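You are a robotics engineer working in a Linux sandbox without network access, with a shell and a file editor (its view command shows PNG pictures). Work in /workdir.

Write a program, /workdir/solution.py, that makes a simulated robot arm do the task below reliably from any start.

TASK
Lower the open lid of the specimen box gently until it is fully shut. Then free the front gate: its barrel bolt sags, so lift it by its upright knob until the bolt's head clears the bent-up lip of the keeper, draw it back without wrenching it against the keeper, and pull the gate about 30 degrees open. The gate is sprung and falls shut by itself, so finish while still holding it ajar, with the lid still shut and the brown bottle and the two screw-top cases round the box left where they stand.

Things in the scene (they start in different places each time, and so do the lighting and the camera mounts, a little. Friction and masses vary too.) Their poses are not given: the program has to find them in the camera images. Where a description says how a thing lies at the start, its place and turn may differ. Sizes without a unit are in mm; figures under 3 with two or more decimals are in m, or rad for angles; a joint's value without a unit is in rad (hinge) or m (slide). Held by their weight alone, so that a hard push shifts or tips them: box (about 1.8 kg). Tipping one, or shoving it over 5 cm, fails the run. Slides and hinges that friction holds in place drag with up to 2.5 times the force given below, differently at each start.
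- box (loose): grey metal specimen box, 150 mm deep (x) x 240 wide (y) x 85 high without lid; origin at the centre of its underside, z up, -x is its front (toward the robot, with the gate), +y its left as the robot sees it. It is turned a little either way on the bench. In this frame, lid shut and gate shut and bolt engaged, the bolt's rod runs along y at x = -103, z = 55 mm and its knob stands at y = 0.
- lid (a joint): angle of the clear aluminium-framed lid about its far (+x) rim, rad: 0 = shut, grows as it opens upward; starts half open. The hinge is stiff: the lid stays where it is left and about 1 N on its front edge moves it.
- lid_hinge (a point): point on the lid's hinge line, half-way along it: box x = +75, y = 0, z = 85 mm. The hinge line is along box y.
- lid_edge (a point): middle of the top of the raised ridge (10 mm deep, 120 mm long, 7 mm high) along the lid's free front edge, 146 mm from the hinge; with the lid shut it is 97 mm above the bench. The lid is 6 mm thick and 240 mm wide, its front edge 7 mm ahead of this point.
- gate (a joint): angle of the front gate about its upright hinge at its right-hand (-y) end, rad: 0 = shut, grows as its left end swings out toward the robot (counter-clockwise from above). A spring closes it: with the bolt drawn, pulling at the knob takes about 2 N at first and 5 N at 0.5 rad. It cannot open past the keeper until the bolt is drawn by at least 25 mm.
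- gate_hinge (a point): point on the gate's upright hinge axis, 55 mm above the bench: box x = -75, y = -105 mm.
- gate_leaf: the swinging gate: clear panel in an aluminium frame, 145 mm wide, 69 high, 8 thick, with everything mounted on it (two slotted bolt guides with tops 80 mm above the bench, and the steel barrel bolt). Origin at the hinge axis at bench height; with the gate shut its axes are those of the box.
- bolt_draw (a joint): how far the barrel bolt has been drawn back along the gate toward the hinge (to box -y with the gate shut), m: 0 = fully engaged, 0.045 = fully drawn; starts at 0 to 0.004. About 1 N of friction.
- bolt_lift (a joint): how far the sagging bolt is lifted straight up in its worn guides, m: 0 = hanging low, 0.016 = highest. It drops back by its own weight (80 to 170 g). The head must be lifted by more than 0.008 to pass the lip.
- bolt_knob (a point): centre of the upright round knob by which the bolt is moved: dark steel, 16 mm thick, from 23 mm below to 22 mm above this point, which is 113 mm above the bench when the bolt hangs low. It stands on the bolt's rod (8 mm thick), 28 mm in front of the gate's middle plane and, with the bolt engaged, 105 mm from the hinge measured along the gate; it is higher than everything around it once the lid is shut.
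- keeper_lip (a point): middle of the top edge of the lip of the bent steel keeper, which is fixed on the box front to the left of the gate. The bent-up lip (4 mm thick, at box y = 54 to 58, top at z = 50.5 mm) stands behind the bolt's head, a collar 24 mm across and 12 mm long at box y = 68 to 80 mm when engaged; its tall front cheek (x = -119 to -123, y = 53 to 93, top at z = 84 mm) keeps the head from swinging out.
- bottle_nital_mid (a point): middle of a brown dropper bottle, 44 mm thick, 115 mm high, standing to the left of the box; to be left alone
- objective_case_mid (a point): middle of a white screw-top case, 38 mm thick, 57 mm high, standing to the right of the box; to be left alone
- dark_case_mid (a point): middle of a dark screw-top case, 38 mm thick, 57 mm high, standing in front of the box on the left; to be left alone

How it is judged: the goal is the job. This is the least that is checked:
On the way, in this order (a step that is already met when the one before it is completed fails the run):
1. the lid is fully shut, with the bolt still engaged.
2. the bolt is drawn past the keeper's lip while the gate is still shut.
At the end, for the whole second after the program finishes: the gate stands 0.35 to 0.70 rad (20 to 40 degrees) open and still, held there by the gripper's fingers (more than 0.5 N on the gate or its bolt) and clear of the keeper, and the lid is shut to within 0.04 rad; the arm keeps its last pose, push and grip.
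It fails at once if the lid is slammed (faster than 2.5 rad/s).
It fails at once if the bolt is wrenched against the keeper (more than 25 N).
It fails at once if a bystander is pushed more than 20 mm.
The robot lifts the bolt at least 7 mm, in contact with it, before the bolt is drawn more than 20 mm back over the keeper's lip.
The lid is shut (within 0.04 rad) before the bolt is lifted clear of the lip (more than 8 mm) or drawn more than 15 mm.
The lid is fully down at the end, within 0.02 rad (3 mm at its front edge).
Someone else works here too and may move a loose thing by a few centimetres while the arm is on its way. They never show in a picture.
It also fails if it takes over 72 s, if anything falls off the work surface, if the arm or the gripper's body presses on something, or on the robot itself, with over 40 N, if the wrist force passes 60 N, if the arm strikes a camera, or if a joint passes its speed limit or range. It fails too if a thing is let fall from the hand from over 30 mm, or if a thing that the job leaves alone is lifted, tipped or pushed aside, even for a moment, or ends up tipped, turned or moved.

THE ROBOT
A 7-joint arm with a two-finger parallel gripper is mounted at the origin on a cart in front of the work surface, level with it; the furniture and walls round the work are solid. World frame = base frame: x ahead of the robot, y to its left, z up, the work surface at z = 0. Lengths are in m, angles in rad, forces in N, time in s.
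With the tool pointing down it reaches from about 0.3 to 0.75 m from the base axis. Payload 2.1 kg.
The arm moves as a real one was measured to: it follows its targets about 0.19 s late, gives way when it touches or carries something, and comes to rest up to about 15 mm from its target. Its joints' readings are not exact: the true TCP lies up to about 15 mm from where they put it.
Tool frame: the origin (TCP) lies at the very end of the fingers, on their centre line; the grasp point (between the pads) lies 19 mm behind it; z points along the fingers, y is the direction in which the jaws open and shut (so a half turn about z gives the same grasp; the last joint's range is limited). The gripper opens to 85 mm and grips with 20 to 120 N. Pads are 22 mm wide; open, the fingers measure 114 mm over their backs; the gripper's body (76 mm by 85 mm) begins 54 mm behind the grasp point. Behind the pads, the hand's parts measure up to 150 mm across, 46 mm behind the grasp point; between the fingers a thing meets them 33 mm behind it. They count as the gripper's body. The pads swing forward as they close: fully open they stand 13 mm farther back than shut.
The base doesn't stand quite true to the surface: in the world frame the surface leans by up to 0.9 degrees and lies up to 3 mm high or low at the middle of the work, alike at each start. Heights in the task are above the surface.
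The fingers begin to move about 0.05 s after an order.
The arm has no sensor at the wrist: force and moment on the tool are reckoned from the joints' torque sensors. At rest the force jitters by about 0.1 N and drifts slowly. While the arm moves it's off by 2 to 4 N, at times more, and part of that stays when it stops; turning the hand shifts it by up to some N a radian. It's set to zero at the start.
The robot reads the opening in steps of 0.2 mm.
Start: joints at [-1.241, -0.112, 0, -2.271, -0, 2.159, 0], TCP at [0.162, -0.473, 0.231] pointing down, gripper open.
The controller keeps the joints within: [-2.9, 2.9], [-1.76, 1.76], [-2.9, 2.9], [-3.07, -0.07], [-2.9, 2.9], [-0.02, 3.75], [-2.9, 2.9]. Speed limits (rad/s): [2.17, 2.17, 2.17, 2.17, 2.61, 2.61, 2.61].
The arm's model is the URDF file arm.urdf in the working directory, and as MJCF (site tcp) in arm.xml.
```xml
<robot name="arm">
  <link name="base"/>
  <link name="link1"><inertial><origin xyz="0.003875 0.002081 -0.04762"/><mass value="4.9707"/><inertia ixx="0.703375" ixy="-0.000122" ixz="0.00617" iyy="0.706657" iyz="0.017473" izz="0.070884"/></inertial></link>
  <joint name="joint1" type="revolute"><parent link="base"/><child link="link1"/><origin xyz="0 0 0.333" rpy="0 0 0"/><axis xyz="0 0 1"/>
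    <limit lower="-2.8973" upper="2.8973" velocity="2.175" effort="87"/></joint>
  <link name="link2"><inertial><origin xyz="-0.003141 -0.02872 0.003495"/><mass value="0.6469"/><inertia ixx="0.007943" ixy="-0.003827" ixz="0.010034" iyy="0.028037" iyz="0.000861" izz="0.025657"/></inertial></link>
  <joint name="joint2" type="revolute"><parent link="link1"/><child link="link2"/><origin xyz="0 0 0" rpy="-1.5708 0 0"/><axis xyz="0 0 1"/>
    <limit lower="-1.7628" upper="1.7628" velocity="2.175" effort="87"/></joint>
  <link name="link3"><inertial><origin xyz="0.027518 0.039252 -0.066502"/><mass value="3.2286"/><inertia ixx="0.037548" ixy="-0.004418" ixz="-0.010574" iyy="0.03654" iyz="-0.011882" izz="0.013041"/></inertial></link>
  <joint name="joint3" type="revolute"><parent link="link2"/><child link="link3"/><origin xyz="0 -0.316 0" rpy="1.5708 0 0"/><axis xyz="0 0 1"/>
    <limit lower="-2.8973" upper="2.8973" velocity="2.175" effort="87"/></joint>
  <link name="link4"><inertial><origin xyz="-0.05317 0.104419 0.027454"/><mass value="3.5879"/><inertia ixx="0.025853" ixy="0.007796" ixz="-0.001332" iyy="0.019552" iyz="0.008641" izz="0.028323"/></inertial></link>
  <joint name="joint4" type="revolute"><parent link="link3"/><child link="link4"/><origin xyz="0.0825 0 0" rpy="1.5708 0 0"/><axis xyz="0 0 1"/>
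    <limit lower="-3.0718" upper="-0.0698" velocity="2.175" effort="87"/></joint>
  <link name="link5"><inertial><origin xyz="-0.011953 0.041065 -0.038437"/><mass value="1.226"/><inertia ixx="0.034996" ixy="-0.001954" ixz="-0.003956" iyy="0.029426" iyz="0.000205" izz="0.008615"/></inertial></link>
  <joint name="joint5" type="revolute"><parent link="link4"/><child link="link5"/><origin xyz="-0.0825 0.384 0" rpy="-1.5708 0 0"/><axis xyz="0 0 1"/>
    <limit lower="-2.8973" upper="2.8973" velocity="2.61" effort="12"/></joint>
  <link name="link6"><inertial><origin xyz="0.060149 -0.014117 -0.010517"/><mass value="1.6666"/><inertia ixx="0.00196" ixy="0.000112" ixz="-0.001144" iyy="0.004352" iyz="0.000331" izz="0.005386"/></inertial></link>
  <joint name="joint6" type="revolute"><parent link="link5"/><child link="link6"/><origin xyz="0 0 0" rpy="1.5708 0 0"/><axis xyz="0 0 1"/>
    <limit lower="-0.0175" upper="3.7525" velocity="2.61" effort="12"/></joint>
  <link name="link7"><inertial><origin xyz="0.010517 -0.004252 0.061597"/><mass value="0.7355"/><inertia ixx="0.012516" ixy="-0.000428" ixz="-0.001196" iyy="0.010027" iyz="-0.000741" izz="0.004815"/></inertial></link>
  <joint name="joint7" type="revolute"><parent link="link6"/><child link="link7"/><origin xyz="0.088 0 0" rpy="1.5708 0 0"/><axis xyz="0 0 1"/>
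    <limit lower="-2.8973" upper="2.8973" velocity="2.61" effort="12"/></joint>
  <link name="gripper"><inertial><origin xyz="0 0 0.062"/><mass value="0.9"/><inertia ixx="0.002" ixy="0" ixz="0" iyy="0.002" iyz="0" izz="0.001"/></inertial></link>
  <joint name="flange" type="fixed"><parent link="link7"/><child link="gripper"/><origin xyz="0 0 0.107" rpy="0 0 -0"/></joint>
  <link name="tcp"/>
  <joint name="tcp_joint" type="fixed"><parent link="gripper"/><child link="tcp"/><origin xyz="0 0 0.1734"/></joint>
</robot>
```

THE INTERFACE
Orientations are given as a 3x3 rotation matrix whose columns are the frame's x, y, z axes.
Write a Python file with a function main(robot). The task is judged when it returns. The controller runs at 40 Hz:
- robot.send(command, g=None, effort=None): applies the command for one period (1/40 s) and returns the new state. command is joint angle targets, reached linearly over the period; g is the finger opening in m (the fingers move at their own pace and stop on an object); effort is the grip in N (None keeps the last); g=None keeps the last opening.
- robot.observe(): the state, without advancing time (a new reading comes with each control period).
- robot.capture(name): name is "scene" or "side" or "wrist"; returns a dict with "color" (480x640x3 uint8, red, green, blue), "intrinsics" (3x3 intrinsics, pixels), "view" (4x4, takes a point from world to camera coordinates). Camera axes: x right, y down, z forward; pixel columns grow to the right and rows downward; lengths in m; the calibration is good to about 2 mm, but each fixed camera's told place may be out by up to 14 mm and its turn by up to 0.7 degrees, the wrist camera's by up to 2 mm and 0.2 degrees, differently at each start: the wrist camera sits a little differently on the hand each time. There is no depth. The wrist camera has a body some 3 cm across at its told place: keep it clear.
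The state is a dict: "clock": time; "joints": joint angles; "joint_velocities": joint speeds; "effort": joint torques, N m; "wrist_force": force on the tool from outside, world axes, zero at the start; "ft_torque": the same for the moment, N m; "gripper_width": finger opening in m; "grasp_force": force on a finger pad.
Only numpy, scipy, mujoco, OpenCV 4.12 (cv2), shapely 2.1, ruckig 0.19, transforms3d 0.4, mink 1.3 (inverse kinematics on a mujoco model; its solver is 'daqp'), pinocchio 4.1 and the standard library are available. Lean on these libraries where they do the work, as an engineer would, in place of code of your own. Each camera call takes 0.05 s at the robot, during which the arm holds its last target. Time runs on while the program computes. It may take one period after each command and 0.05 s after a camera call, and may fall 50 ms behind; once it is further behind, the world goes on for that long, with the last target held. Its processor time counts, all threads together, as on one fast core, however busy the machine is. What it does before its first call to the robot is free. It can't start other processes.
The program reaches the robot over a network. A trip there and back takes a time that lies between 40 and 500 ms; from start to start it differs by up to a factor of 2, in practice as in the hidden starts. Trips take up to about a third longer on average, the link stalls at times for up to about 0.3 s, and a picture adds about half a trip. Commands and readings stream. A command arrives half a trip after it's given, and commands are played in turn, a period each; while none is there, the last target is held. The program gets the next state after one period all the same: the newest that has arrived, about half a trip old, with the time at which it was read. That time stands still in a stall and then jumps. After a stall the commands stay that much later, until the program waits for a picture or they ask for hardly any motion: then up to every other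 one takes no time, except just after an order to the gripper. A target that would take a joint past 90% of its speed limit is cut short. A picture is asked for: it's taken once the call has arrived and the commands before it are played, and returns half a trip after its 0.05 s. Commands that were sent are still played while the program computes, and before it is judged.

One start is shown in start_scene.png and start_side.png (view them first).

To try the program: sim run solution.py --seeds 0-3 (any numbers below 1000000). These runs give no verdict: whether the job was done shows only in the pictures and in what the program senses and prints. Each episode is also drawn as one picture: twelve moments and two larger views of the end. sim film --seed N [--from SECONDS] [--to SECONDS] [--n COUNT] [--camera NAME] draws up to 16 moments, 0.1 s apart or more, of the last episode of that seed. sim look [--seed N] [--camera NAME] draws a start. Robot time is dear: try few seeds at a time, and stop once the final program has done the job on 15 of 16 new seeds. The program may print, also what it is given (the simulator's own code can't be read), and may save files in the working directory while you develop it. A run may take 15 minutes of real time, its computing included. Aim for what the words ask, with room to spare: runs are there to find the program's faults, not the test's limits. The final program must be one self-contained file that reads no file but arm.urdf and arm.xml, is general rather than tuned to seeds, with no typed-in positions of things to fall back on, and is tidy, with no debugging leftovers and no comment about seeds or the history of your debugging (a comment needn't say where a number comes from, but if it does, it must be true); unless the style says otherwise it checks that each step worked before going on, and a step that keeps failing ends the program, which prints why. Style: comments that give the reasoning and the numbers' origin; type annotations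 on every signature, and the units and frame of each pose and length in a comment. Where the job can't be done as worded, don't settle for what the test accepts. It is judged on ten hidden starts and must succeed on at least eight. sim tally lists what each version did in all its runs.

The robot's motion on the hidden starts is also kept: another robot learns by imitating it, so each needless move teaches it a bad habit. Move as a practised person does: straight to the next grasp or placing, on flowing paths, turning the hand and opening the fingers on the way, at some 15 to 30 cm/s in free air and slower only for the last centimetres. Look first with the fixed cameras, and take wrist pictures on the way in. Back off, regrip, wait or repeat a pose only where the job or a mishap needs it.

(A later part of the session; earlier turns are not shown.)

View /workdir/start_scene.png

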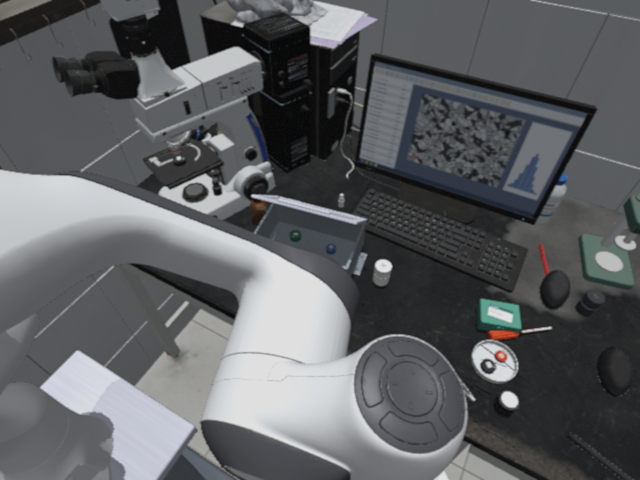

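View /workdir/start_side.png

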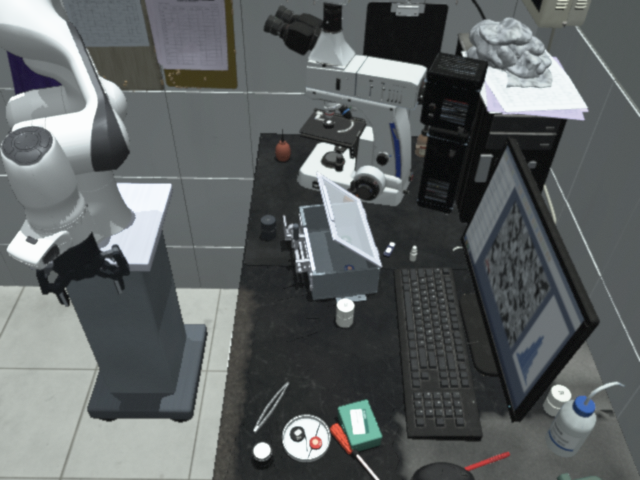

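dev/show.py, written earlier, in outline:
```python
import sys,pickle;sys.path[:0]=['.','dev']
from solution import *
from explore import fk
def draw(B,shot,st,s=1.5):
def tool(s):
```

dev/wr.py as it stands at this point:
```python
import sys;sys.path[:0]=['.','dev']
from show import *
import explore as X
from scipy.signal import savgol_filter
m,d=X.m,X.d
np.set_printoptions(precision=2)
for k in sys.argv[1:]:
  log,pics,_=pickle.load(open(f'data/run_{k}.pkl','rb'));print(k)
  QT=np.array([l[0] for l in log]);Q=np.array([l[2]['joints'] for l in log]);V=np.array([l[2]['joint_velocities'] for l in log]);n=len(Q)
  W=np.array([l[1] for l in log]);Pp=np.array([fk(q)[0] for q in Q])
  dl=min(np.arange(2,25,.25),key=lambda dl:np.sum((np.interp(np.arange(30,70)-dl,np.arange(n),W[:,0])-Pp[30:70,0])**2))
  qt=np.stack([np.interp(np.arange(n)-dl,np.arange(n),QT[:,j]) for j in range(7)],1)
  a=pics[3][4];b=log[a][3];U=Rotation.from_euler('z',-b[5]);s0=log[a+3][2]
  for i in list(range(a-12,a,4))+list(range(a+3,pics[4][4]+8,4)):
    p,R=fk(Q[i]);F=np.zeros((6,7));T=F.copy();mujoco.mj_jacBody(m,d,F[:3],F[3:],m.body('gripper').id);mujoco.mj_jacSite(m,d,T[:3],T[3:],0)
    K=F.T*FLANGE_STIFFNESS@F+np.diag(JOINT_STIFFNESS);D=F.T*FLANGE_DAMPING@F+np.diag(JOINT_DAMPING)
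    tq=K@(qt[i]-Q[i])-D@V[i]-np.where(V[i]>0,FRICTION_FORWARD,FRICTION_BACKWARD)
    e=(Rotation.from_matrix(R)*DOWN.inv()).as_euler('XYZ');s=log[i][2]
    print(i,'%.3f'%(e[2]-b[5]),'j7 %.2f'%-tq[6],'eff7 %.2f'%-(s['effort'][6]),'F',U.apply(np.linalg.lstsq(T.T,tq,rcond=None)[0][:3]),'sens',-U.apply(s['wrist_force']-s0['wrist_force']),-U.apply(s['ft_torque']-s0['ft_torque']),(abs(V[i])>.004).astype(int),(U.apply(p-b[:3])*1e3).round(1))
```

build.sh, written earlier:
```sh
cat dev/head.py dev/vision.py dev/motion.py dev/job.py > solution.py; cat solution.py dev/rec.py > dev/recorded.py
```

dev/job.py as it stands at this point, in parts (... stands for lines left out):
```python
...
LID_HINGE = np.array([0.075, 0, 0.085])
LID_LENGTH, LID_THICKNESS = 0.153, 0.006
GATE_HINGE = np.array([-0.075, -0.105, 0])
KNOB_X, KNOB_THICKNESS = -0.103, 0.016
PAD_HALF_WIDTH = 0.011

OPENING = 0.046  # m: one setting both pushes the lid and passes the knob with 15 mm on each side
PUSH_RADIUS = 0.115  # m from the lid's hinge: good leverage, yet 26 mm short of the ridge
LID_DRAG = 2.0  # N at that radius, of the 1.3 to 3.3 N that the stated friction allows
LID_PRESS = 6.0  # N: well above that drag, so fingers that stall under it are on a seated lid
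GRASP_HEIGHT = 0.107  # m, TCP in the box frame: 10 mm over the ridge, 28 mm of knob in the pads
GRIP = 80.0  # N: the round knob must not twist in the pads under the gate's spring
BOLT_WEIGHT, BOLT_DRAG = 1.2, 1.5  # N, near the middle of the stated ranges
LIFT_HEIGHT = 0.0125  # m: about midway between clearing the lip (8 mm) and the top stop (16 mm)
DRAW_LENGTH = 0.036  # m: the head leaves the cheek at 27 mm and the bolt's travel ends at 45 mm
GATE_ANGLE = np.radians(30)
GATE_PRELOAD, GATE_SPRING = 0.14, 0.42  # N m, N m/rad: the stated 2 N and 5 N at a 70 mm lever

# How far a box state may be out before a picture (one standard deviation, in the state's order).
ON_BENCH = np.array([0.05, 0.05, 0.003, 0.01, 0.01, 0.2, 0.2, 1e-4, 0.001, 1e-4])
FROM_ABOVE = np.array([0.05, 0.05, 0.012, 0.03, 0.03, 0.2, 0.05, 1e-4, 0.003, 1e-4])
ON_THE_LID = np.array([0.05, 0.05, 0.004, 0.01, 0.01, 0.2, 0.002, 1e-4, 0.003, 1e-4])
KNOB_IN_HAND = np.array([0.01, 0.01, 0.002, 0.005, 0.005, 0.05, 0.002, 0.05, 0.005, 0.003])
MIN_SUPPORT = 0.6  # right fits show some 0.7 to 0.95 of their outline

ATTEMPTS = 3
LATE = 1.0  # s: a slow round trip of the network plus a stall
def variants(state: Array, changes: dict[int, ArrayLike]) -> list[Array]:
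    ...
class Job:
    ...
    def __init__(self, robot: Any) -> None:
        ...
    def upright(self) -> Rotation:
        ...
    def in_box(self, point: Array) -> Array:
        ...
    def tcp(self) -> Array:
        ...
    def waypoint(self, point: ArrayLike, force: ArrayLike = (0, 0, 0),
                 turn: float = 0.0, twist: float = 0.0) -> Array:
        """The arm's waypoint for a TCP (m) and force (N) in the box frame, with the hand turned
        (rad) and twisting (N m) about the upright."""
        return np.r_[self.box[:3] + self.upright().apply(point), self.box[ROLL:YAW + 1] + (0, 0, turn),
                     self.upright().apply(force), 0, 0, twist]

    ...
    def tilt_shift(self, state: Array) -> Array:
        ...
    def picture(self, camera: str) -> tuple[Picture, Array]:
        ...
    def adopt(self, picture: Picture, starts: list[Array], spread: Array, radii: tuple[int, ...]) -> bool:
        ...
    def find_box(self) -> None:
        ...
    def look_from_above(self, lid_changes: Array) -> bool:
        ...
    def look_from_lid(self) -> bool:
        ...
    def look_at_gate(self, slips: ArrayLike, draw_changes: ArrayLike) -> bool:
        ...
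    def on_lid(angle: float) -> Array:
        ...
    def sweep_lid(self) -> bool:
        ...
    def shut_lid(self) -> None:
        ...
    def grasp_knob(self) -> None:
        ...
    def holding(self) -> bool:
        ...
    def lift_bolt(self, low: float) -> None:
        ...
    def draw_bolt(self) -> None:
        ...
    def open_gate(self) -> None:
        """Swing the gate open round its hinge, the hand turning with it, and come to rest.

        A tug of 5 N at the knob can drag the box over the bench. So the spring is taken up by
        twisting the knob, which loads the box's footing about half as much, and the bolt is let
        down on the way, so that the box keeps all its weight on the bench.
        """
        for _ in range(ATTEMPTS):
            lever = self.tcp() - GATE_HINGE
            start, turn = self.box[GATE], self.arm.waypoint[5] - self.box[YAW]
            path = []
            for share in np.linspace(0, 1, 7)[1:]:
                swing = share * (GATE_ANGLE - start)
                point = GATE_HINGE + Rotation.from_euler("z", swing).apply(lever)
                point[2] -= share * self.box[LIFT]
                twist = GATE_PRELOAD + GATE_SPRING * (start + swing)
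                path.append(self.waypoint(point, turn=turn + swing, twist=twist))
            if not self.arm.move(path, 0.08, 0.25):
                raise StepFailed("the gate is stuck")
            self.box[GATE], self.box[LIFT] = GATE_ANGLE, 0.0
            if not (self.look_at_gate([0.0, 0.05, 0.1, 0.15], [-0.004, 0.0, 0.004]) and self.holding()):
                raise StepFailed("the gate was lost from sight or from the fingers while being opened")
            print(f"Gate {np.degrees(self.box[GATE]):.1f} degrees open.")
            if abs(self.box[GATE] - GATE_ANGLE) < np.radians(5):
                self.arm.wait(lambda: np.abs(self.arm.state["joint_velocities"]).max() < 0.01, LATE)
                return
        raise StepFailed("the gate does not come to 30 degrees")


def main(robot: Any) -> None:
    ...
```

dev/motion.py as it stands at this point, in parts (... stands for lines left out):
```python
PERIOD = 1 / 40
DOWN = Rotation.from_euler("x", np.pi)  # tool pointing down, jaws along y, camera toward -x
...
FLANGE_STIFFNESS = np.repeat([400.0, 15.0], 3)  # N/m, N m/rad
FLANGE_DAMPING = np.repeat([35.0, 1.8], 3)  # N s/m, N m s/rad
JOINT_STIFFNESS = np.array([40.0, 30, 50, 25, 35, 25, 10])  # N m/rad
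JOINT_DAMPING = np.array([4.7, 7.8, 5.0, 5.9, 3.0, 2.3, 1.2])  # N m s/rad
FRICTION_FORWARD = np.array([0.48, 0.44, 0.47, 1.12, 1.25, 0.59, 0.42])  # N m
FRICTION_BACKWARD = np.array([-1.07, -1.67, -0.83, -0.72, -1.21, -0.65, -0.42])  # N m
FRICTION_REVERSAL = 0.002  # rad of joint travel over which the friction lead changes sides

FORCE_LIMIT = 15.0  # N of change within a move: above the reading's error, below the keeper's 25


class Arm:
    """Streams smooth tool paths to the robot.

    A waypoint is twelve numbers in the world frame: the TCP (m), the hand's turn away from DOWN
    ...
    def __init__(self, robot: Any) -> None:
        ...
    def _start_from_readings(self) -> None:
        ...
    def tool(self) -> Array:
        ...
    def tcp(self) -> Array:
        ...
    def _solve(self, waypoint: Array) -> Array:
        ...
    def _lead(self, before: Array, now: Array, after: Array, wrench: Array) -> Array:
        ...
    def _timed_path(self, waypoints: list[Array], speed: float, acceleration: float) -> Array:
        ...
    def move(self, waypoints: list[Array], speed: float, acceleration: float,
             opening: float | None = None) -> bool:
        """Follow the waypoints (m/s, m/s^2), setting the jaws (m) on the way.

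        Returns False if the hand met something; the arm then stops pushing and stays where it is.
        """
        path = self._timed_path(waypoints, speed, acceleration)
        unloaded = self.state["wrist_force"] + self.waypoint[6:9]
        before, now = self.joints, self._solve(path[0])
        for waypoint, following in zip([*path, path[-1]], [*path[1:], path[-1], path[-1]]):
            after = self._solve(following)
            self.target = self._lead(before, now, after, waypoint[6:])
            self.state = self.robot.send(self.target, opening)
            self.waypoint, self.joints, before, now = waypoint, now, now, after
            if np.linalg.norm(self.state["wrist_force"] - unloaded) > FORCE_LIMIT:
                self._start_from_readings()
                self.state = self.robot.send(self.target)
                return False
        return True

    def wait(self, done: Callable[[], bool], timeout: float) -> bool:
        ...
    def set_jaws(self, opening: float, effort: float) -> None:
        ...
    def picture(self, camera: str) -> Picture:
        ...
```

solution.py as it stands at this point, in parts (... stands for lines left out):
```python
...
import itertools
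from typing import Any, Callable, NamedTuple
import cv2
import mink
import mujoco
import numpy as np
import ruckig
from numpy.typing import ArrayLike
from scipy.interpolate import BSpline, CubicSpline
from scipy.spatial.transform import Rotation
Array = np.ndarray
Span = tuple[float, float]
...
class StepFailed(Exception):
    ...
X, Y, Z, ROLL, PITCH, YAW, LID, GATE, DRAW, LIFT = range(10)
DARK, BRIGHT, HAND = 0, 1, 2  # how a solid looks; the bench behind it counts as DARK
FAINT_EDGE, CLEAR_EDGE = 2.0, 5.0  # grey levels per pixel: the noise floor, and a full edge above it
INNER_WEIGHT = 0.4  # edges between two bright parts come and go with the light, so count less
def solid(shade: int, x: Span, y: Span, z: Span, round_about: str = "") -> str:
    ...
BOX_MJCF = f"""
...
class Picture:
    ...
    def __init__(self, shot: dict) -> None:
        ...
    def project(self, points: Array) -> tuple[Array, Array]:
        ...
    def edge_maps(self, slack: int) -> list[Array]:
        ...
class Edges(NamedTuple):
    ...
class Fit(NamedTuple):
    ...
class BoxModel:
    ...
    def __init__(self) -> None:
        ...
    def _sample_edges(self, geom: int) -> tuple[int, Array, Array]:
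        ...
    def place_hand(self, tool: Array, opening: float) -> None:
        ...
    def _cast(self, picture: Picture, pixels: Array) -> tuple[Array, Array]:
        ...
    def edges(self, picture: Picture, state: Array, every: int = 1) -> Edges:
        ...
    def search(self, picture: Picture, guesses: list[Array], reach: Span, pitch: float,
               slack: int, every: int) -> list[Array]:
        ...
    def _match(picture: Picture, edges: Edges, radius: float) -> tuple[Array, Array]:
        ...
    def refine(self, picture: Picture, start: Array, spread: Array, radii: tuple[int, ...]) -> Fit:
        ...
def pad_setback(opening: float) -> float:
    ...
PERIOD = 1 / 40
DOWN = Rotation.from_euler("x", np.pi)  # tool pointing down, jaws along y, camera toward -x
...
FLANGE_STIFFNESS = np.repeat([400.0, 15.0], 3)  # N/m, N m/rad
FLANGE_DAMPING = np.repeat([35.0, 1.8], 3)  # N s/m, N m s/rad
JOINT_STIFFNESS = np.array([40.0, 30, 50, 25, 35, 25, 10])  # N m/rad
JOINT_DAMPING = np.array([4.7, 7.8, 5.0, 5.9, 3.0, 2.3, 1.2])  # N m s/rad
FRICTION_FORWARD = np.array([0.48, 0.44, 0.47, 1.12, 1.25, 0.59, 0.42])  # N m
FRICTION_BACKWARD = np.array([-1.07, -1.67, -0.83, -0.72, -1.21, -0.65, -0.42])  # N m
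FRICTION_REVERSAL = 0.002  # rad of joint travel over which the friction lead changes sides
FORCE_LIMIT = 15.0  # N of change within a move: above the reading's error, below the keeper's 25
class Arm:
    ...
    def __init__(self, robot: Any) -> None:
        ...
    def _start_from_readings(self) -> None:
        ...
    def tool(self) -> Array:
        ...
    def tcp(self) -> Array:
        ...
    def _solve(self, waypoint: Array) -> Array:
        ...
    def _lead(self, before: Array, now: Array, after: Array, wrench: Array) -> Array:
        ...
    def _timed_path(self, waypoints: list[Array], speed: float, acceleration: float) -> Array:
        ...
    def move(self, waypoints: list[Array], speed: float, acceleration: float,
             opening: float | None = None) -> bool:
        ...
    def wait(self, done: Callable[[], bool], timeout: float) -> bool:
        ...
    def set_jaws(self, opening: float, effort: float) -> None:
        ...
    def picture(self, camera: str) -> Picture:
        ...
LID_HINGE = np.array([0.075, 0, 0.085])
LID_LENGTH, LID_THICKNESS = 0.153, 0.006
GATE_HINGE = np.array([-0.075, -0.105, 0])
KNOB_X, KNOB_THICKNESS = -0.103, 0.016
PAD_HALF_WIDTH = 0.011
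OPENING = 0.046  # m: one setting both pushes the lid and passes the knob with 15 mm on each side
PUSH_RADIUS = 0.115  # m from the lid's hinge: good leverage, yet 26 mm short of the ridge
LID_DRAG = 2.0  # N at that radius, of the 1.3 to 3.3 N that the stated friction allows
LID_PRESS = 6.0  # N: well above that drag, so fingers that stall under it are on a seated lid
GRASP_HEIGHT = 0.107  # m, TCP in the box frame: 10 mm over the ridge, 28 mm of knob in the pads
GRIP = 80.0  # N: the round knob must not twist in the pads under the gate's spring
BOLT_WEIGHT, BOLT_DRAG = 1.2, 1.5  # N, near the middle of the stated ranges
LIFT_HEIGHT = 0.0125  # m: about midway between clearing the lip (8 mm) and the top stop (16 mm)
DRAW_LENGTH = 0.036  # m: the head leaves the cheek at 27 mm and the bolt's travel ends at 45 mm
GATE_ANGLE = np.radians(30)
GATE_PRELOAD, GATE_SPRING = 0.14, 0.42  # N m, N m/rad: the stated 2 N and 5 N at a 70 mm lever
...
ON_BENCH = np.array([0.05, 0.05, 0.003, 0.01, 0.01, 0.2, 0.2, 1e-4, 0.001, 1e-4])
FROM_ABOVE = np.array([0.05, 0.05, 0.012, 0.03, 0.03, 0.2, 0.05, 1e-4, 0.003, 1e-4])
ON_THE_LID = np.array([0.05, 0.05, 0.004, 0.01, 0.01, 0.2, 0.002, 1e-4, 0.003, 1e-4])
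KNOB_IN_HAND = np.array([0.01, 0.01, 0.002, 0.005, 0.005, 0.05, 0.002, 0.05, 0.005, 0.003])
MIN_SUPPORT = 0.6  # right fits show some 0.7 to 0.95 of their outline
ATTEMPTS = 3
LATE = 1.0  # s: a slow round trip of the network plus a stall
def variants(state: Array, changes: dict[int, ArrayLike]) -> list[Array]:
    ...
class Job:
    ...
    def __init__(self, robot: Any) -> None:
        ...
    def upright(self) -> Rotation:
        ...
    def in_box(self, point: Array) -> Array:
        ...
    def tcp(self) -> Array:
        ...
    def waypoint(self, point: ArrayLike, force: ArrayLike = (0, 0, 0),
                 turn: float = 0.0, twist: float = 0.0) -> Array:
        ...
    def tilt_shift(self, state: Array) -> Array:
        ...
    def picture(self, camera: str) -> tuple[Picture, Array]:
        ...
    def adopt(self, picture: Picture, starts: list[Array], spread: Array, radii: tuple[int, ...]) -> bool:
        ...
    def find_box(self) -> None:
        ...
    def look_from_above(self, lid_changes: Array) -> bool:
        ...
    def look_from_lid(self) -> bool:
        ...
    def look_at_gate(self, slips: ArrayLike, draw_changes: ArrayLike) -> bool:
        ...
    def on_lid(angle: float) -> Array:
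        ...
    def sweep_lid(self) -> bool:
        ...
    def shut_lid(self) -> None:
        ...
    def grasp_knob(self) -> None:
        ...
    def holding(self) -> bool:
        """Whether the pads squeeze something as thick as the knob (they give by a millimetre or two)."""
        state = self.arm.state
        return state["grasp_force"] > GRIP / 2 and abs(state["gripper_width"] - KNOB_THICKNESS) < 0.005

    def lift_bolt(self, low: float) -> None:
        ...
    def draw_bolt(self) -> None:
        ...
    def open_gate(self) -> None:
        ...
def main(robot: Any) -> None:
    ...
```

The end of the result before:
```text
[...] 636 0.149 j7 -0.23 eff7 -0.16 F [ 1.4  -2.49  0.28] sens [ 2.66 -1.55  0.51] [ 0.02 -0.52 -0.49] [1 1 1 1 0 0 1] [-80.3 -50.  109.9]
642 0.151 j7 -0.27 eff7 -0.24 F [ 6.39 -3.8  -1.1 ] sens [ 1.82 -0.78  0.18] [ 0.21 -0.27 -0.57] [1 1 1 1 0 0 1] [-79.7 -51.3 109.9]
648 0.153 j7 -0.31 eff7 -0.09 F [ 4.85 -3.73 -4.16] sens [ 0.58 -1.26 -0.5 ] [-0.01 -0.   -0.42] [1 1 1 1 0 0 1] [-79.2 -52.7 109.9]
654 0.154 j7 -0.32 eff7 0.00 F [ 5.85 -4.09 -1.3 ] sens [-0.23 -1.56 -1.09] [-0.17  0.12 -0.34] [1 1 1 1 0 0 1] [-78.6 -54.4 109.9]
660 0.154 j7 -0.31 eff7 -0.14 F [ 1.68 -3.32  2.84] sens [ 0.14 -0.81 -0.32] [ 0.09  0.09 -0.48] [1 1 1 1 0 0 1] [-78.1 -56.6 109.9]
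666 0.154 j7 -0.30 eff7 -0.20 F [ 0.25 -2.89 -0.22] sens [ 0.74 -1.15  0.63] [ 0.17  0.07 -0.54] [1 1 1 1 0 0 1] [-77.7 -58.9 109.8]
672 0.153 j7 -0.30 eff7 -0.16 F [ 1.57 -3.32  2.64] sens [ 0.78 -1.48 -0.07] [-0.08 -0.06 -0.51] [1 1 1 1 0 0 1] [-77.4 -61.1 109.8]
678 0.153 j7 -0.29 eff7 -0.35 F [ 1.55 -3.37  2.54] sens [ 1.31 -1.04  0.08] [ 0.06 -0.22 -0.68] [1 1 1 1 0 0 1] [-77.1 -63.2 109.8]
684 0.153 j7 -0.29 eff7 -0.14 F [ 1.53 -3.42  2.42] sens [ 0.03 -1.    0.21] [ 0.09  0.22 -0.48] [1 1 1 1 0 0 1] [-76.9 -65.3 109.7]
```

```bash
cd /workdir; python dev/show.py 3882291793 6 | sed -n 50,78p; python - <<'E'
import sys;sys.path[:0]=['.','dev']
from show import *
log,pics,last=pickle.load(open('data/run_3882291793.pkl','rb'));B=BoxModel();ims=[]
for shot,s,st,T in list(fits(log,pics,last))[2:4]:
    B.place_hand(T,s['gripper_width']);ims.append(draw(B,shot,st,2)[300:])
cv2.imwrite('m.png',np.vstack(ims))
E
```

View /workdir/m.png

```text
294 8.89 [-102.7  -32.   120.4] [-103.3  -17.7  120.4] [0.3 2.1 1.7] [-0.6 -2.1 -0.7] 13.4 78
300 9.04 [-102.7  -36.2  120.4] [-103.4  -27.7  120.4] [-0.2  2.1  1.4] [-1.2 -0.6 -1. ] 13.4 78
306 9.67 [-101.6  -36.6  121.3] [-102.4  -38.7  121.4] [-1.5  1.6  0.9] [ 0.5 -0.9  1.1] 13.4 78
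312 9.82 [-102.1  -36.9  121. ] [-102.4  -38.7  121.4] [-1.5  1.6 -5. ] [ 0.5 -0.9  1. ] 13.4 78
318 9.97 [-104.4  -38.6  119.5] [-102.5  -38.7  121.4] [ -1.3   1.6 -36.9] [ 0.6 -1.   0.8] 13.4 78
324 10.12 [-107.4  -40.6  117.5] [-102.9  -39.5  121. ] [ -1.4   0.9 -64.1] [ 2.6 -1.  -0.2] 13.4 78
330 10.27 [-110.4  -42.6  115.4] [-105.6  -41.   118.2] [ -1.3   0.5 -66.6] [ 2.6 -2.3 -1.3] 13.4 78
336 10.42 [-113.2  -44.3  113.2] [-109.3  -42.4  114.8] [ -0.6   1.7 -64.7] [ 2.9 -2.5 -1. ] 13.4 78
342 10.57 [-115.9  -46.1  111.1] [-114.1  -43.1  110.7] [  1.2   6.2 -63.3] [ 2.8 -2.4 -1.5] 13.4 78
348 10.72 [-118.6  -48.1  109.3] [-117.2  -44.2  108.8] [  1.1   7.9 -63. ] [ 3.1 -3.7  4.5] 13.4 79
354 10.87 [-121.3  -50.2  108.4] [-119.1  -46.4  108.6] [  0.3   8.8 -65.2] [ 1.9 -2.6  9.4] 13.4 79
360 11.02 [-123.9  -52.6  108.2] [-121.1  -48.7  108.5] [ -1.1   9.  -65. ] [ 2.2 -3.1  9.1] 13.4 79
366 11.17 [-126.4  -55.   108.2] [-123.5  -51.2  108.4] [ -2.8   9.6 -63.3] [ 3.  -2.4  8.6] 13.4 79
372 11.32 [-128.7  -57.6  108.2] [-125.9  -53.4  108.2] [ -3.6   9.8 -61.9] [ 4.4 -2.5  8.6] 13.4 79
378 11.47 [-131.   -60.2  108.2] [-127.9  -55.5  108. ] [ -3.4   8.9 -60.3] [ 3.3 -1.8  9. ] 13.4 79
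384 11.62 [-132.7  -62.3  108.2] [-129.6  -57.4  107.8] [ -2.9   7.9 -47.5] [ 3.6 -0.9  9.1] 13.4 79
390 11.77 [-133.   -62.7  108.2] [-131.2  -59.3  107.6] [-2.2  7.1 -5.8] [ 0.7 -2.4  8.5] 13.4 79
396 12.39 [-131.6  -52.3  109.6] [-130.2  -50.1  108.9] [-1.8  6.3 25.2] [ 1.3 -2.2  8.4] 13.4 79
402 12.54 [-129.4  -49.9  109.4] [-130.2  -50.1  108.9] [-3.   6.7 52.6] [ 1.3 -2.2  8.3] 13.4 79
408 12.69 [-125.2  -45.8  109.3] [-129.9  -49.8  108.9] [-4.2  6.8 98.3] [ 1.3 -2.9  7.9] 13.4 79
414 12.84 [-120.9  -42.3  109.6] [-124.8  -46.6  110.3] [ -3.9   2.  122.7] [-0.6 -2.   2.2] 13.4 78
420 12.99 [-116.4  -39.2  109.8] [-120.1  -43.1  110.4] [ -1.9  -0.5 122.3] [ 1.6 -2.4  0.1] 13.4 78
426 13.14 [-111.7  -36.5  109.8] [-115.4  -39.9  110.4] [  0.   -2.9 120.1] [ 0.2 -3.7 -1.3] 13.4 78
432 13.29 [-107.   -34.2  109.8] [-110.8  -37.   110.5] [  0.2  -3.8 116.5] [ 1.4 -3.8 -0.7] 13.4 78
438 13.44 [-104.2  -32.9  109.8] [-106.   -34.5  110.5] [ 0.  -4.1 86.3] [-0.1 -3.6 -1.2] 13.4 78
444 13.59 [-103.7  -32.7  109.8] [-101.8  -32.6  110.6] [-0.2 -4.4 33.6] [ 1.5 -2.  -0.7] 13.4 78
450 14.23 [-104.9  -33.2  108.8] [-102.5  -32.6  109.5] [-0.7 -2.8 11.1] [ 0.8 -2.7 -0.6] 13.4 78
456 14.38 [-103.2  -33.2  109.1] [-102.5  -32.6  109.5] [-0.7 -2.8 11.2] [ 0.7 -2.7 -0.9] 13.4 78
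462 14.53 [-101.4  -33.1  109.4] [-102.4  -32.7  109.5] [-0.6 -0.6 11.1] [-0.6 -2.5 -0.4] 13.4 78
```

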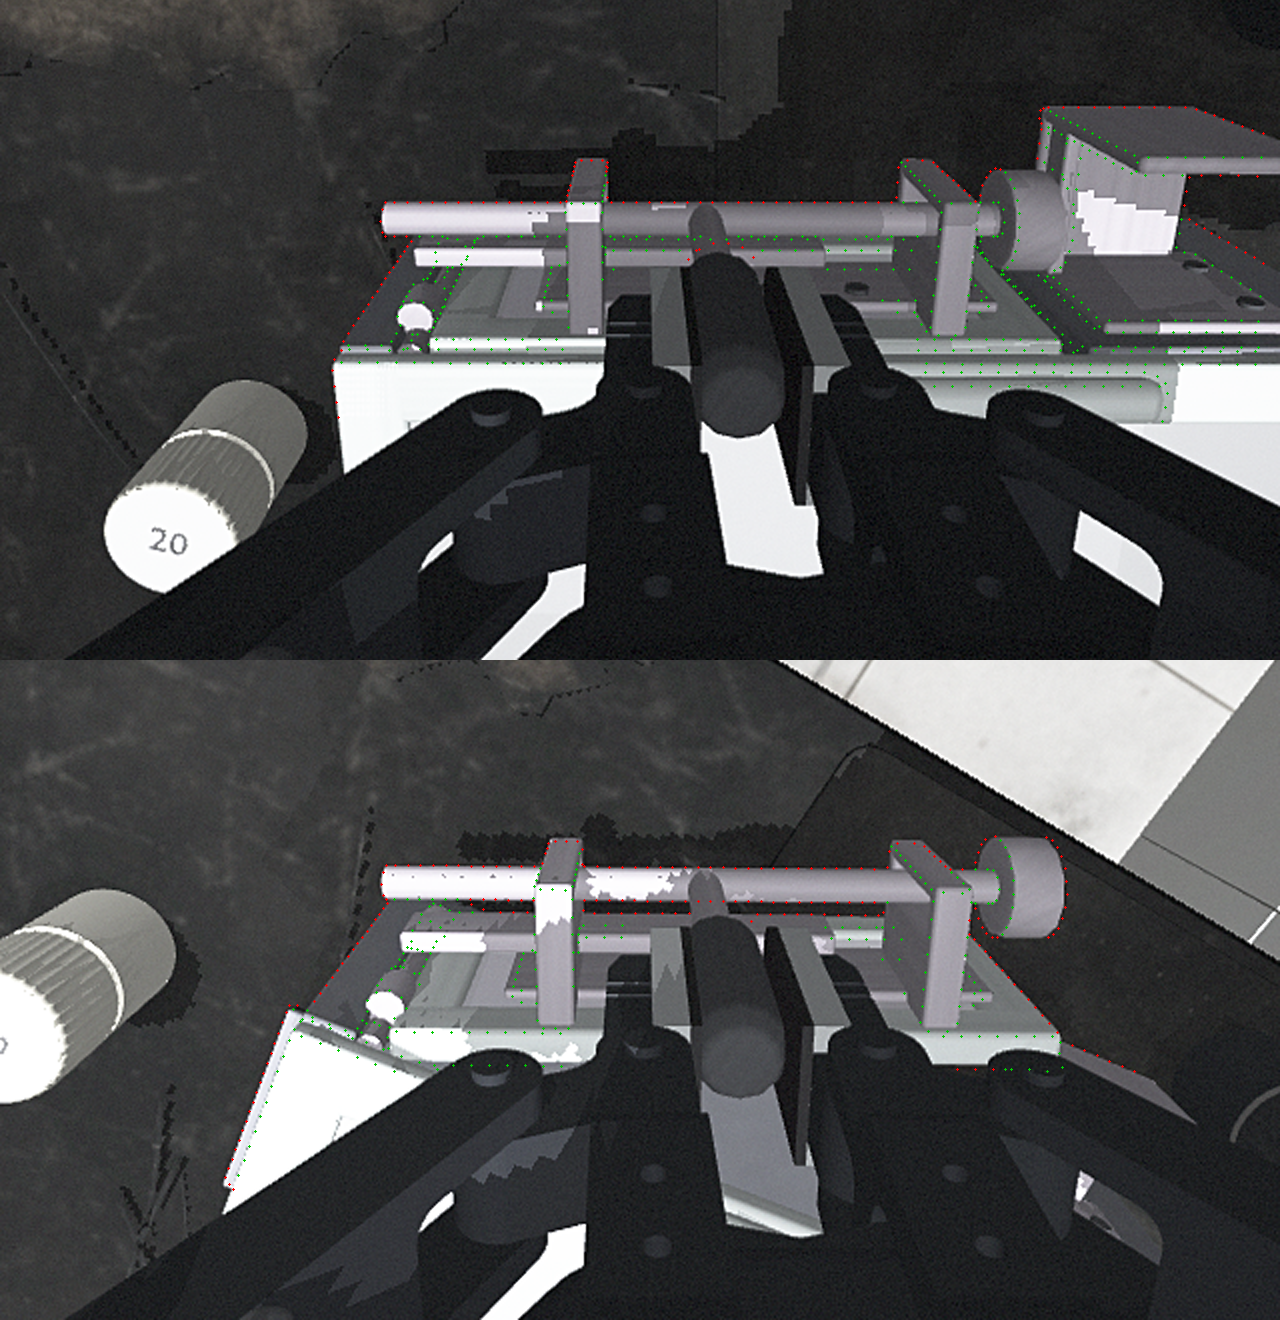

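```bash
cd /workdir; cat > dev/exp.py <<'E'

def stage(self,goal,P,M,tag):
    A=self.arm;f0,m0=A.state['wrist_force'].copy(),A.state['ft_torque'].copy()
    w0=A.waypoint.copy();w=w0.copy();w[6:9]=0,0,-P;w[9:11]=self.upright().apply((M[0],M[1],0))[:2]
    for u in np.r_[np.linspace(0,1,12),np.ones(18)]:
        A.waypoint=w0+u*(w-w0);A.target=A._lead(A.joints,A.joints,A.joints,A.waypoint[6:]);A.state=A.robot.send(A.target)
    U=self.upright().inv()
    print('load',tag,-U.apply(A.state['wrist_force']-f0).round(1),-U.apply(A.state['ft_torque']-m0).round(2))
    lever=self.tcp()-GATE_HINGE;start,turn=self.box[GATE],A.waypoint[5]-self.box[YAW];path=[]
    for sh in np.linspace(0,1,7)[1:]:
        sw=sh*(goal-start);pt=GATE_HINGE+Rotation.from_euler('z',sw).apply(lever);pt[2]-=sh*max(0,self.box[LIFT])
        x=self.waypoint(pt,(0,0,-P),turn+sw,GATE_PRELOAD+GATE_SPRING*(start+sw));x[9:11]=w[9:11];path.append(x)
    A.move(path,.04,.25);self.box[GATE],self.box[LIFT]=goal,0
    self.look_at_gate([0,.05,.1,.15,.2],[-.008,-.004,0,.004]);print('==',tag,'goal',goal,'gate %.3f'%self.box[GATE])
def og(self):
    self.arm.set_jaws(0,120)
    stage(self,.3,0,(0,0),'a')
    stage(self,.4,0,(0,0),'b')
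    stage(self,.47,12,(0,0),'P12')
    stage(self,.53,12,(-1.5,0),'Mx')
    stage(self,.58,12,(-1.5,2),'MxMy')
    stage(self,.64,20,(-2.5,4),'big')
Job.open_gate=og
FORCE_LIMIT=35
GRIP=120
E
cat dev/recorded.py dev/exp.py | sed 's/KNOB_THICKNESS) < 0.005/KNOB_THICKNESS) < 0.007/' > dev/x.py; sim run dev/x.py --seeds 5
```

```text
seed 5: ran (25.09 s, 1.51 s of it while the program computed)
  peaks (forces smoothed over 0.04 s; joint_speed as a share of its limit): {'wrist_N': 19.19, 'joint_speed': 0.23}
  printed:
     0.23 [ 0.5561 -0.1242  0.0003  0.0004 -0.0007 -0.0224  0.4907  0.     -0.      0.    ] sup 0.79 d [ 556.1 -124.2    0.3  -22.4] tcp [-386.1 -357.9  231.5] [ 0.  -0.   0.1]
     3.23 [ 0.5672 -0.137   0.0052 -0.0316 -0.0192 -0.0434  0.4761  0.      0.0008 -0.    ] sup 0.86 d [ 11.1 -12.8   4.9 -21. ] tcp [-31.6  11.5 202.2] [ 0.4 -2.6 -0.5]
     5.63 [ 0.5697 -0.1363  0.0056 -0.0294 -0.0241 -0.0395  0.0002  0.      0.001  -0.    ] sup 0.80 d [2.5 0.7 0.4 3.9] tcp [-28.5  -1.   90. ] [ 0.4 -2.3 10.1]
    Fingertips +2.9 mm from the shut lid's top.
     9.50 [ 0.5686 -0.1363  0.0048 -0.0297 -0.0241 -0.0389  0.0001  0.0019  0.0362  0.0132] sup 0.86 d [-1.1 -0.  -0.9  0.5] tcp [-102.4  -38.6  121.4] [ 0.5 -1.   1. ]
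    Bolt lifted 13.2 mm and drawn 36.2 mm.
    load a [-1.2  1.9  0.5] [0.75 0.44 0.11]
     12.09 [ 0.567  -0.1346  0.0043 -0.0299 -0.0255  0.0031  0.0001  0.2457  0.0378  0.0002] sup 0.85 d [-1.6  1.7 -0.4 42.1] tcp [-117.9  -47.2  109.6] [-0.2 -2.9  0.1]
    == a goal 0.3 gate 0.246
    load b [ 0.  0. -0.] [ 0.02 -0.02 -0.02]
     14.15 [ 0.5617 -0.13    0.0041 -0.0298 -0.0268  0.0944  0.0002  0.3102  0.0344  0.0001] sup 0.86 d [-5.2  4.6 -0.2 91.2] tcp [-122.2  -47.9  109.9] [ 2.7 -3.5  0.2]
    == b goal 0.4 gate 0.310
    load P12 [  1.2  -0.4 -12. ] [-0.28 -0.26 -0.22]
     16.22 [ 0.5541 -0.1212  0.0044 -0.0287 -0.0278  0.2313  0.0003  0.3419  0.0305 -0.0025] sup 0.83 d [ -7.6   8.8   0.3 136.9] tcp [-127.1  -46.2  107.4] [ 1.1 -2.2 10.8]
    == P12 goal 0.47 gate 0.342
    load Mx [ 1.  -0.4  0.9] [-0.34 -0.49 -0.27]
     18.38 [ 0.5503 -0.1171  0.0039 -0.0274 -0.0296  0.3092  0.0002  0.4562  0.0298 -0.0018] sup 0.82 d [-3.8  4.2 -0.4 77.9] tcp [-133.7  -51.9  107.6] [ 1.5 -3.3  8.6]
    == Mx goal 0.53 gate 0.456
    load MxMy [ 0.4 -0.9 -3.1] [-0.34 -0.09  0.03]
     20.35 [ 0.5463 -0.1131  0.0027 -0.0247 -0.0302  0.3872  0.0002  0.5169  0.0276 -0.0017] sup 0.76 d [-4.   4.  -1.2 78. ] tcp [-138.9  -53.3  107.9] [ 1.8 -1.3 12.2]
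    == MxMy goal 0.58 gate 0.517
    load big [-0.8  2.  -6.8] [ 0.58  0.59 -0.4 ]
    The picture shows only 60% of the box's outline.
     22.36 [ 0.5463 -0.1131  0.0027 -0.0247 -0.0302  0.3872  0.0002  0.64    0.0276  0.    ] sup 0.09 d [0. 0. 0. 0.] tcp [-150.1  -59.8  105. ] [ 2.9 -0.4 17.7]
    == big goal 0.64 gate 0.640
    Done: holding the gate ajar.
    REC 3882291793
seed 5 drawn, picture: /workdir/pics/film_17_5.png
1 run
```

```bash
cd /workdir; python - <<'E'
s=open('dev/job.py').read()
s=s.replace('''turn: float = 0.0, twist: float = 0.0) -> Array:
        """The arm's waypoint for a TCP (m) and force (N) in the box frame, with the hand turned
        (rad) and twisting (N m) about the upright."""''','''moment: ArrayLike = (0, 0, 0), turn: float = 0.0) -> Array:
        """The arm's waypoint for a TCP (m), force (N) and moment (N m) in the box frame, with the
        hand turned about the upright (rad)."""''').replace("self.upright().apply(force), 0, 0, twist]","self.upright().apply(force), self.upright().apply(moment)]")
s=s.replace('''                point[2] -= share * self.box[LIFT]
                twist = GATE_PRELOAD + GATE_SPRING * (start + swing)
                path.append(self.waypoint(point, turn=turn + swing, twist=twist))
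''','''                point[2] -= min(3 * share, 1) * self.box[LIFT]
                lean = np.clip((start + swing - 0.1) / 0.2, 0, 1)
                twist = GATE_PRELOAD + GATE_SPRING * (start + swing)
                path.append(self.waypoint(point, lean * LEAN_FORCE, lean * LEAN_MOMENT + (0, 0, twist), turn + swing))
''').replace('np.linspace(0, 1, 7)[1:]','np.linspace(0, 1, 10)[1:]')
s=s.replace('''
# How far a box''','''LEAN_FORCE = np.array([-1.5, 1.0, -10.0])
LEAN_MOMENT = np.array([-2.0, 2.5, 0.0])

# How far a box''').replace('GRIP = 80.0','GRIP = 110.0').replace('KNOB_THICKNESS) < 0.005','KNOB_THICKNESS) < 0.006').replace("self.arm.move(path, 0.08, 0.25)","self.arm.move(path, 0.06, 0.25)")
open('dev/job.py','w').write(s)
s=open('dev/motion.py').read()
s=s.replace('''            if np.linalg.norm(self.state["wrist_force"] - unloaded) > FORCE_LIMIT:''','''            # The readings come late, so they may show the planned force from any point of the move.
            felt = unloaded - self.state["wrist_force"]
            if np.linalg.norm(felt - path[:, 6:9], axis=1).min() > FORCE_LIMIT:''').replace("# N of change within a move: above","# N beyond the planned force: above")
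open('dev/motion.py','w').write(s)
E
sh dev/build.sh; (cat dev/recorded.py; echo "ATTEMPTS=1") > dev/x.py; sim run dev/x.py --seeds 5,1 | grep -v '^ *[0-5]\.'; python dev/show.py 3882291793 4 | tail -28;  python dev/wr.py 3882291793
```

```text
seed 5: ran (14.27 s, 0.85 s of it while the program computed)
  peaks (forces smoothed over 0.04 s; joint_speed as a share of its limit): {'wrist_N': 13.99, 'joint_speed': 0.23}
  printed:
    Fingertips +2.9 mm from the shut lid's top.
     9.50 [ 0.5686 -0.1363  0.0048 -0.0297 -0.0241 -0.039   0.0001  0.0019  0.0363  0.0132] sup 0.86 d [-1.1 -0.  -0.8  0.5] tcp [-102.4  -38.6  121.4] [ 0.5 -1.   1. ]
    Bolt lifted 13.2 mm and drawn 36.3 mm.
     11.54 [ 0.5644 -0.135   0.0027 -0.0276 -0.0258  0.012   0.0001  0.4884  0.0294  0.0003] sup 0.84 d [-4.2  1.4 -2.1 51. ] tcp [-135.   -52.6  109.5] [ 4.9 -1.6  8.9]
    Gate 28.0 degrees open.
    Done: holding the gate ajar.
    REC 3882291793
seed 1: ran (14.82 s, 0.84 s of it while the program computed)
  peaks (forces smoothed over 0.04 s; joint_speed as a share of its limit): {'wrist_N': 12.26, 'joint_speed': 0.27}
  printed:
    Fingertips +1.5 mm from the shut lid's top.
     9.90 [ 0.6097 -0.1687  0.0068 -0.0178 -0.0262  0.1668  0.0002  0.0017  0.0347  0.0133] sup 0.92 d [-1.2 -0.6 -1.2  3.7] tcp [-102.3  -35.3  121.5] [0.5 7.  0.5]
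    Bolt lifted 13.3 mm and drawn 34.7 mm.
     12.02 [ 0.6079 -0.1687  0.0046 -0.0157 -0.029   0.1701  0.0003  0.5157  0.0317  0.0002] sup 0.86 d [-1.9 -0.1 -2.2  3.3] tcp [-135.7  -54.9  109.2] [3.5 4.7 6.7]
    Gate 29.5 degrees open.
    Done: holding the gate ajar.
    REC 810528077
seed 1 drawn, picture: /workdir/pics/film_19_1.png
seed 5 drawn, picture: /workdir/pics/film_19_5.png
2 run
296 8.94 [-102.7  -34.   120.4] [-103.4  -21.1  120.4] [0.1 2.1 1.6] [-1.  -1.7 -1.4] 12.7 107
300 9.04 [-102.7  -36.2  120.4] [-103.4  -27.7  120.4] [-0.2  2.   1.4] [-1.2 -0.6 -1. ] 12.7 108
304 9.14 [-102.7  -36.7  120.4] [-103.5  -33.5  120.5] [-0.6  2.   1.3] [ 0.4 -0.2 -0.1] 12.7 107
308 9.69 [-101.6  -36.6  121.3] [-102.4  -38.6  121.4] [-1.4  1.6  0.8] [ 0.5 -0.9  1.1] 12.7 108
312 9.79 [-102.   -36.9  120.9] [-102.4  -38.6  121.4] [-1.4  1.6 -4.1] [ 0.6 -0.9  1.1] 12.7 108
316 9.89 [-103.4  -38.   119.6] [-102.4  -38.6  121.4] [ -1.3   1.6 -21.6] [ 0.5 -0.9  1.2] 12.7 108
320 9.99 [-105.8  -39.7  117.2] [-102.5  -38.8  121.3] [ -1.2   1.7 -51. ] [ 1.1 -0.9  0.8] 12.7 108
324 10.09 [-108.5  -41.5  114.3] [-102.7  -39.5  120.8] [ -1.3   0.2 -78.4] [ 2.3 -1.3  0.2] 12.7 108
328 10.19 [-111.   -42.9  111.2] [-104.   -40.7  118.7] [ -1.2  -1.5 -91.7] [ 2.2 -1.8 -0.2] 12.7 108
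332 10.29 [-113.7  -44.5  108.8] [-106.4  -41.8  115.3] [ -0.6  -1.5 -96.2] [ 3.1 -3.3 -1.4] 12.7 108
336 10.39 [-116.5  -46.4  108.2] [-109.2  -43.2  111.4] [  -0.4   -0.4 -101.1] [ 3.2 -3.5 -0.2] 12.7 108
340 10.49 [-119.3  -48.5  108.2] [-111.7  -44.8  108.7] [  -1.     1.3 -104.5] [1.1 1.3 7.9] 12.7 109
344 10.59 [-122.   -50.7  108.2] [-113.8  -46.6  108.9] [  -2.7    2.5 -103.4] [ 3.5 -2.9  4.8] 12.7 108
348 10.69 [-124.5  -53.   108.2] [-118.1  -48.1  108.5] [ -4.8   6.3 -98.8] [ 4.3 -2.4  8.8] 12.7 109
352 10.79 [-126.9  -55.5  108.2] [-122.4  -49.4  108.2] [ -7.1  10.1 -94.4] [ 2.7 -1.9 11.9] 12.7 109
356 10.89 [-129.2  -57.9  108.2] [-126.4  -50.9  107.9] [ -9.2  13.4 -89.5] [ 3.6 -3.  11.5] 12.7 109
360 10.99 [-130.9  -59.9  108.2] [-129.6  -52.7  107.8] [-10.6  15.6 -75.4] [ 3.8 -1.6 10.2] 12.7 109
364 11.09 [-131.7  -60.9  108.2] [-132.4  -54.7  107.7] [-10.6  17.1 -44.8] [ 4.2 -1.6  9.8] 12.7 109
368 11.19 [-131.9  -61.1  108.2] [-134.7  -56.8  107.6] [-10.4  18.2  -7.3] [ 4.2 -2.9  9.3] 12.7 109
372 11.72 [-130.7  -55.8  110.2] [-135.   -52.6  109.5] [-9.6 19.  29.1] [ 4.9 -1.6  9. ] 12.7 109
376 11.82 [-130.7  -55.8  110.2] [-135.   -52.6  109.5] [-9.6 19.  29.2] [ 4.8 -1.6  9. ] 12.7 109
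380 11.93 [-130.7  -55.8  110.2] [-135.   -52.6  109.5] [-9.6 19.  29.1] [ 4.9 -1.6  8.9] 12.7 109
384 12.03 [-130.7  -55.8  110.2] [-135.   -52.6  109.5] [-9.6 19.  29.1] [ 4.8 -1.6  9. ] 12.7 109
388 12.12 [-130.7  -55.8  110.2] [-135.   -52.6  109.5] [-9.5 19.  29.1] [ 4.8 -1.6  9. ] 12.7 109
392 12.22 [-130.7  -55.8  110.2] [-135.   -52.6  109.5] [-9.6 19.  29.1] [ 4.9 -1.6  9. ] 12.7 109
396 12.32 [-130.7  -55.8  110.2] [-135.   -52.6  109.5] [-9.6 19.  29.2] [ 4.8 -1.6  8.9] 12.7 109
400 12.43 [-130.7  -55.8  110.2] [-135.   -52.6  109.5] [-9.6 19.  29.1] [ 4.8 -1.6  9. ] 12.7 109
404 12.53 [-130.7  -55.8  110.2] [-135.   -52.6  109.5] [-9.6 19.  29.1] [ 4.8 -1.7  8.9] 12.7 109
3882291793
294 0.001 j7 -0.00 eff7 0.01 F [ 0.35 -1.85  1.02] sens [1.06 1.27 1.78] [ 0.75 -0.09 -0.32] [1 1 1 1 1 1 1] [-102.2  -17.6  121.3]
298 0.001 j7 -0.01 eff7 0.08 F [ 0.21 -1.35  1.12] sens [1.14 0.78 2.28] [ 0.66 -0.05 -0.24] [1 1 1 1 1 1 1] [-102.3  -24.3  121.2]
302 0.001 j7 -0.04 eff7 0.38 F [-0.33 -0.04  1.48] sens [ 0.41 -0.49  1.7 ] [0.12 0.11 0.03] [1 1 1 1 1 1 1] [-102.4  -30.7  121.3]
309 0.000 j7 -0.04 eff7 0.34 F [16.17 -5.88 -6.89] sens [-0. -0. -0.] [-0. -0. -0.] [0 0 0 0 0 0 0] [-102.4  -38.6  121.4]
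313 0.000 j7 -0.04 eff7 0.35 F [ 4.88 -4.58 -0.07] sens [ 0.04  0.05 -0.02] [-0.    0.01  0.  ] [0 0 0 0 0 0 0] [-102.4  -38.6  121.4]
317 0.001 j7 0.04 eff7 0.38 F [10.28 -4.14 -3.59] sens [-0.1   0.03 -0.12] [0.01 0.05 0.04] [0 0 0 0 0 0 1] [-102.4  -38.6  121.4]
321 0.004 j7 0.27 eff7 0.47 F [-3.37 -0.3  -5.62] sens [-1.34  0.45  0.23] [0.26 0.46 0.09] [1 1 0 0 0 1 1] [-102.6  -38.9  121.3]
325 0.020 j7 0.45 eff7 0.67 F [ 2.35 -1.94 -4.83] sens [-2.33  0.13  1.56] [0.37 0.83 0.26] [1 1 1 1 0 1 1] [-102.9  -39.8  120.4]
329 0.051 j7 0.45 eff7 0.52 F [-1.99 -0.12 -0.38] sens [-2.07  1.01  1.58] [0.64 0.75 0.16] [1 1 1 1 1 1 1] [-104.5  -40.9  117.9]
333 0.091 j7 0.41 eff7 0.41 F [-2.06  0.42 -0.21] sens [-2.94  2.95  2.41] [1.33 1.13 0.08] [1 1 1 1 1 1 1] [-107.1  -42.2  114.4]
337 0.134 j7 0.41 eff7 0.22 F [-3.55  0.63  0.57] sens [-2.07  1.59  2.1 ] [ 0.87  0.76 -0.1 ] [1 1 1 1 1 1 1] [-110.   -43.5  110.3]
341 0.180 j7 0.52 eff7 0.50 F [-4.43  0.64 -4.87] sens [-0.53 -0.63 -1.26] [0.26 0.37 0.15] [1 1 1 1 0 1 1] [-111.8  -45.4  109. ]
345 0.230 j7 0.46 eff7 0.05 F [-3.59  0.11 -6.3 ] sens [-2.57  2.   -4.82] [ 0.89  0.91 -0.26] [1 1 1 1 0 1 1] [-114.8  -47.   108.9]
349 0.283 j7 0.43 eff7 -0.03 F [-2.88 -0.57 -8.48] sens [-4.06  3.08 -8.52] [ 1.17  1.55 -0.35] [1 1 1 1 0 0 1] [-119.2  -48.4  108.4]
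353 0.335 j7 0.42 eff7 0.20 F [-8.09  0.34 -7.67] sens [ -3.32   0.65 -10.92] [ 0.25  1.22 -0.14] [1 1 1 1 0 0 1] [-123.5  -49.8  108.1]
357 0.386 j7 0.43 eff7 -0.18 F [ -3.58  -1.34 -12.62] sens [ -2.51   1.74 -10.9 ] [ 0.63  1.07 -0.49] [1 1 1 1 0 0 1] [-127.3  -51.4  107.9]
361 0.437 j7 0.44 eff7 -0.10 F [ -3.64  -1.49 -12.7 ] sens [-2.8   1.62 -9.28] [ 0.74  1.47 -0.43] [1 1 1 1 1 0 1] [-130.4  -53.2  107.8]
365 0.484 j7 0.29 eff7 -0.01 F [ -2.95  -0.91 -12.96] sens [-3.3   1.39 -8.34] [ 0.76  1.81 -0.33] [1 1 1 1 1 0 1] [-133.1  -55.3  107.7]
369 0.522 j7 0.05 eff7 -0.12 F [-1.36 -0.52 -9.82] sens [-4.    2.13 -8.58] [ 0.94  1.99 -0.43] [1 1 1 1 1 0 1] [-135.2  -57.2  107.6]
373 0.550 j7 0.14 eff7 0.14 F [-19.38   3.67  -3.88] sens [-4.26  0.58 -7.91] [ 0.51  2.21 -0.25] [0 0 0 0 0 0 0] [-136.4  -58.2  107.4]
377 0.550 j7 0.04 eff7 0.13 F [-18.94   1.92  -0.63] sens [-4.28  0.51 -8.02] [ 0.52  2.2  -0.25] [0 0 0 0 0 0 0] [-136.4  -58.2  107.4]
```

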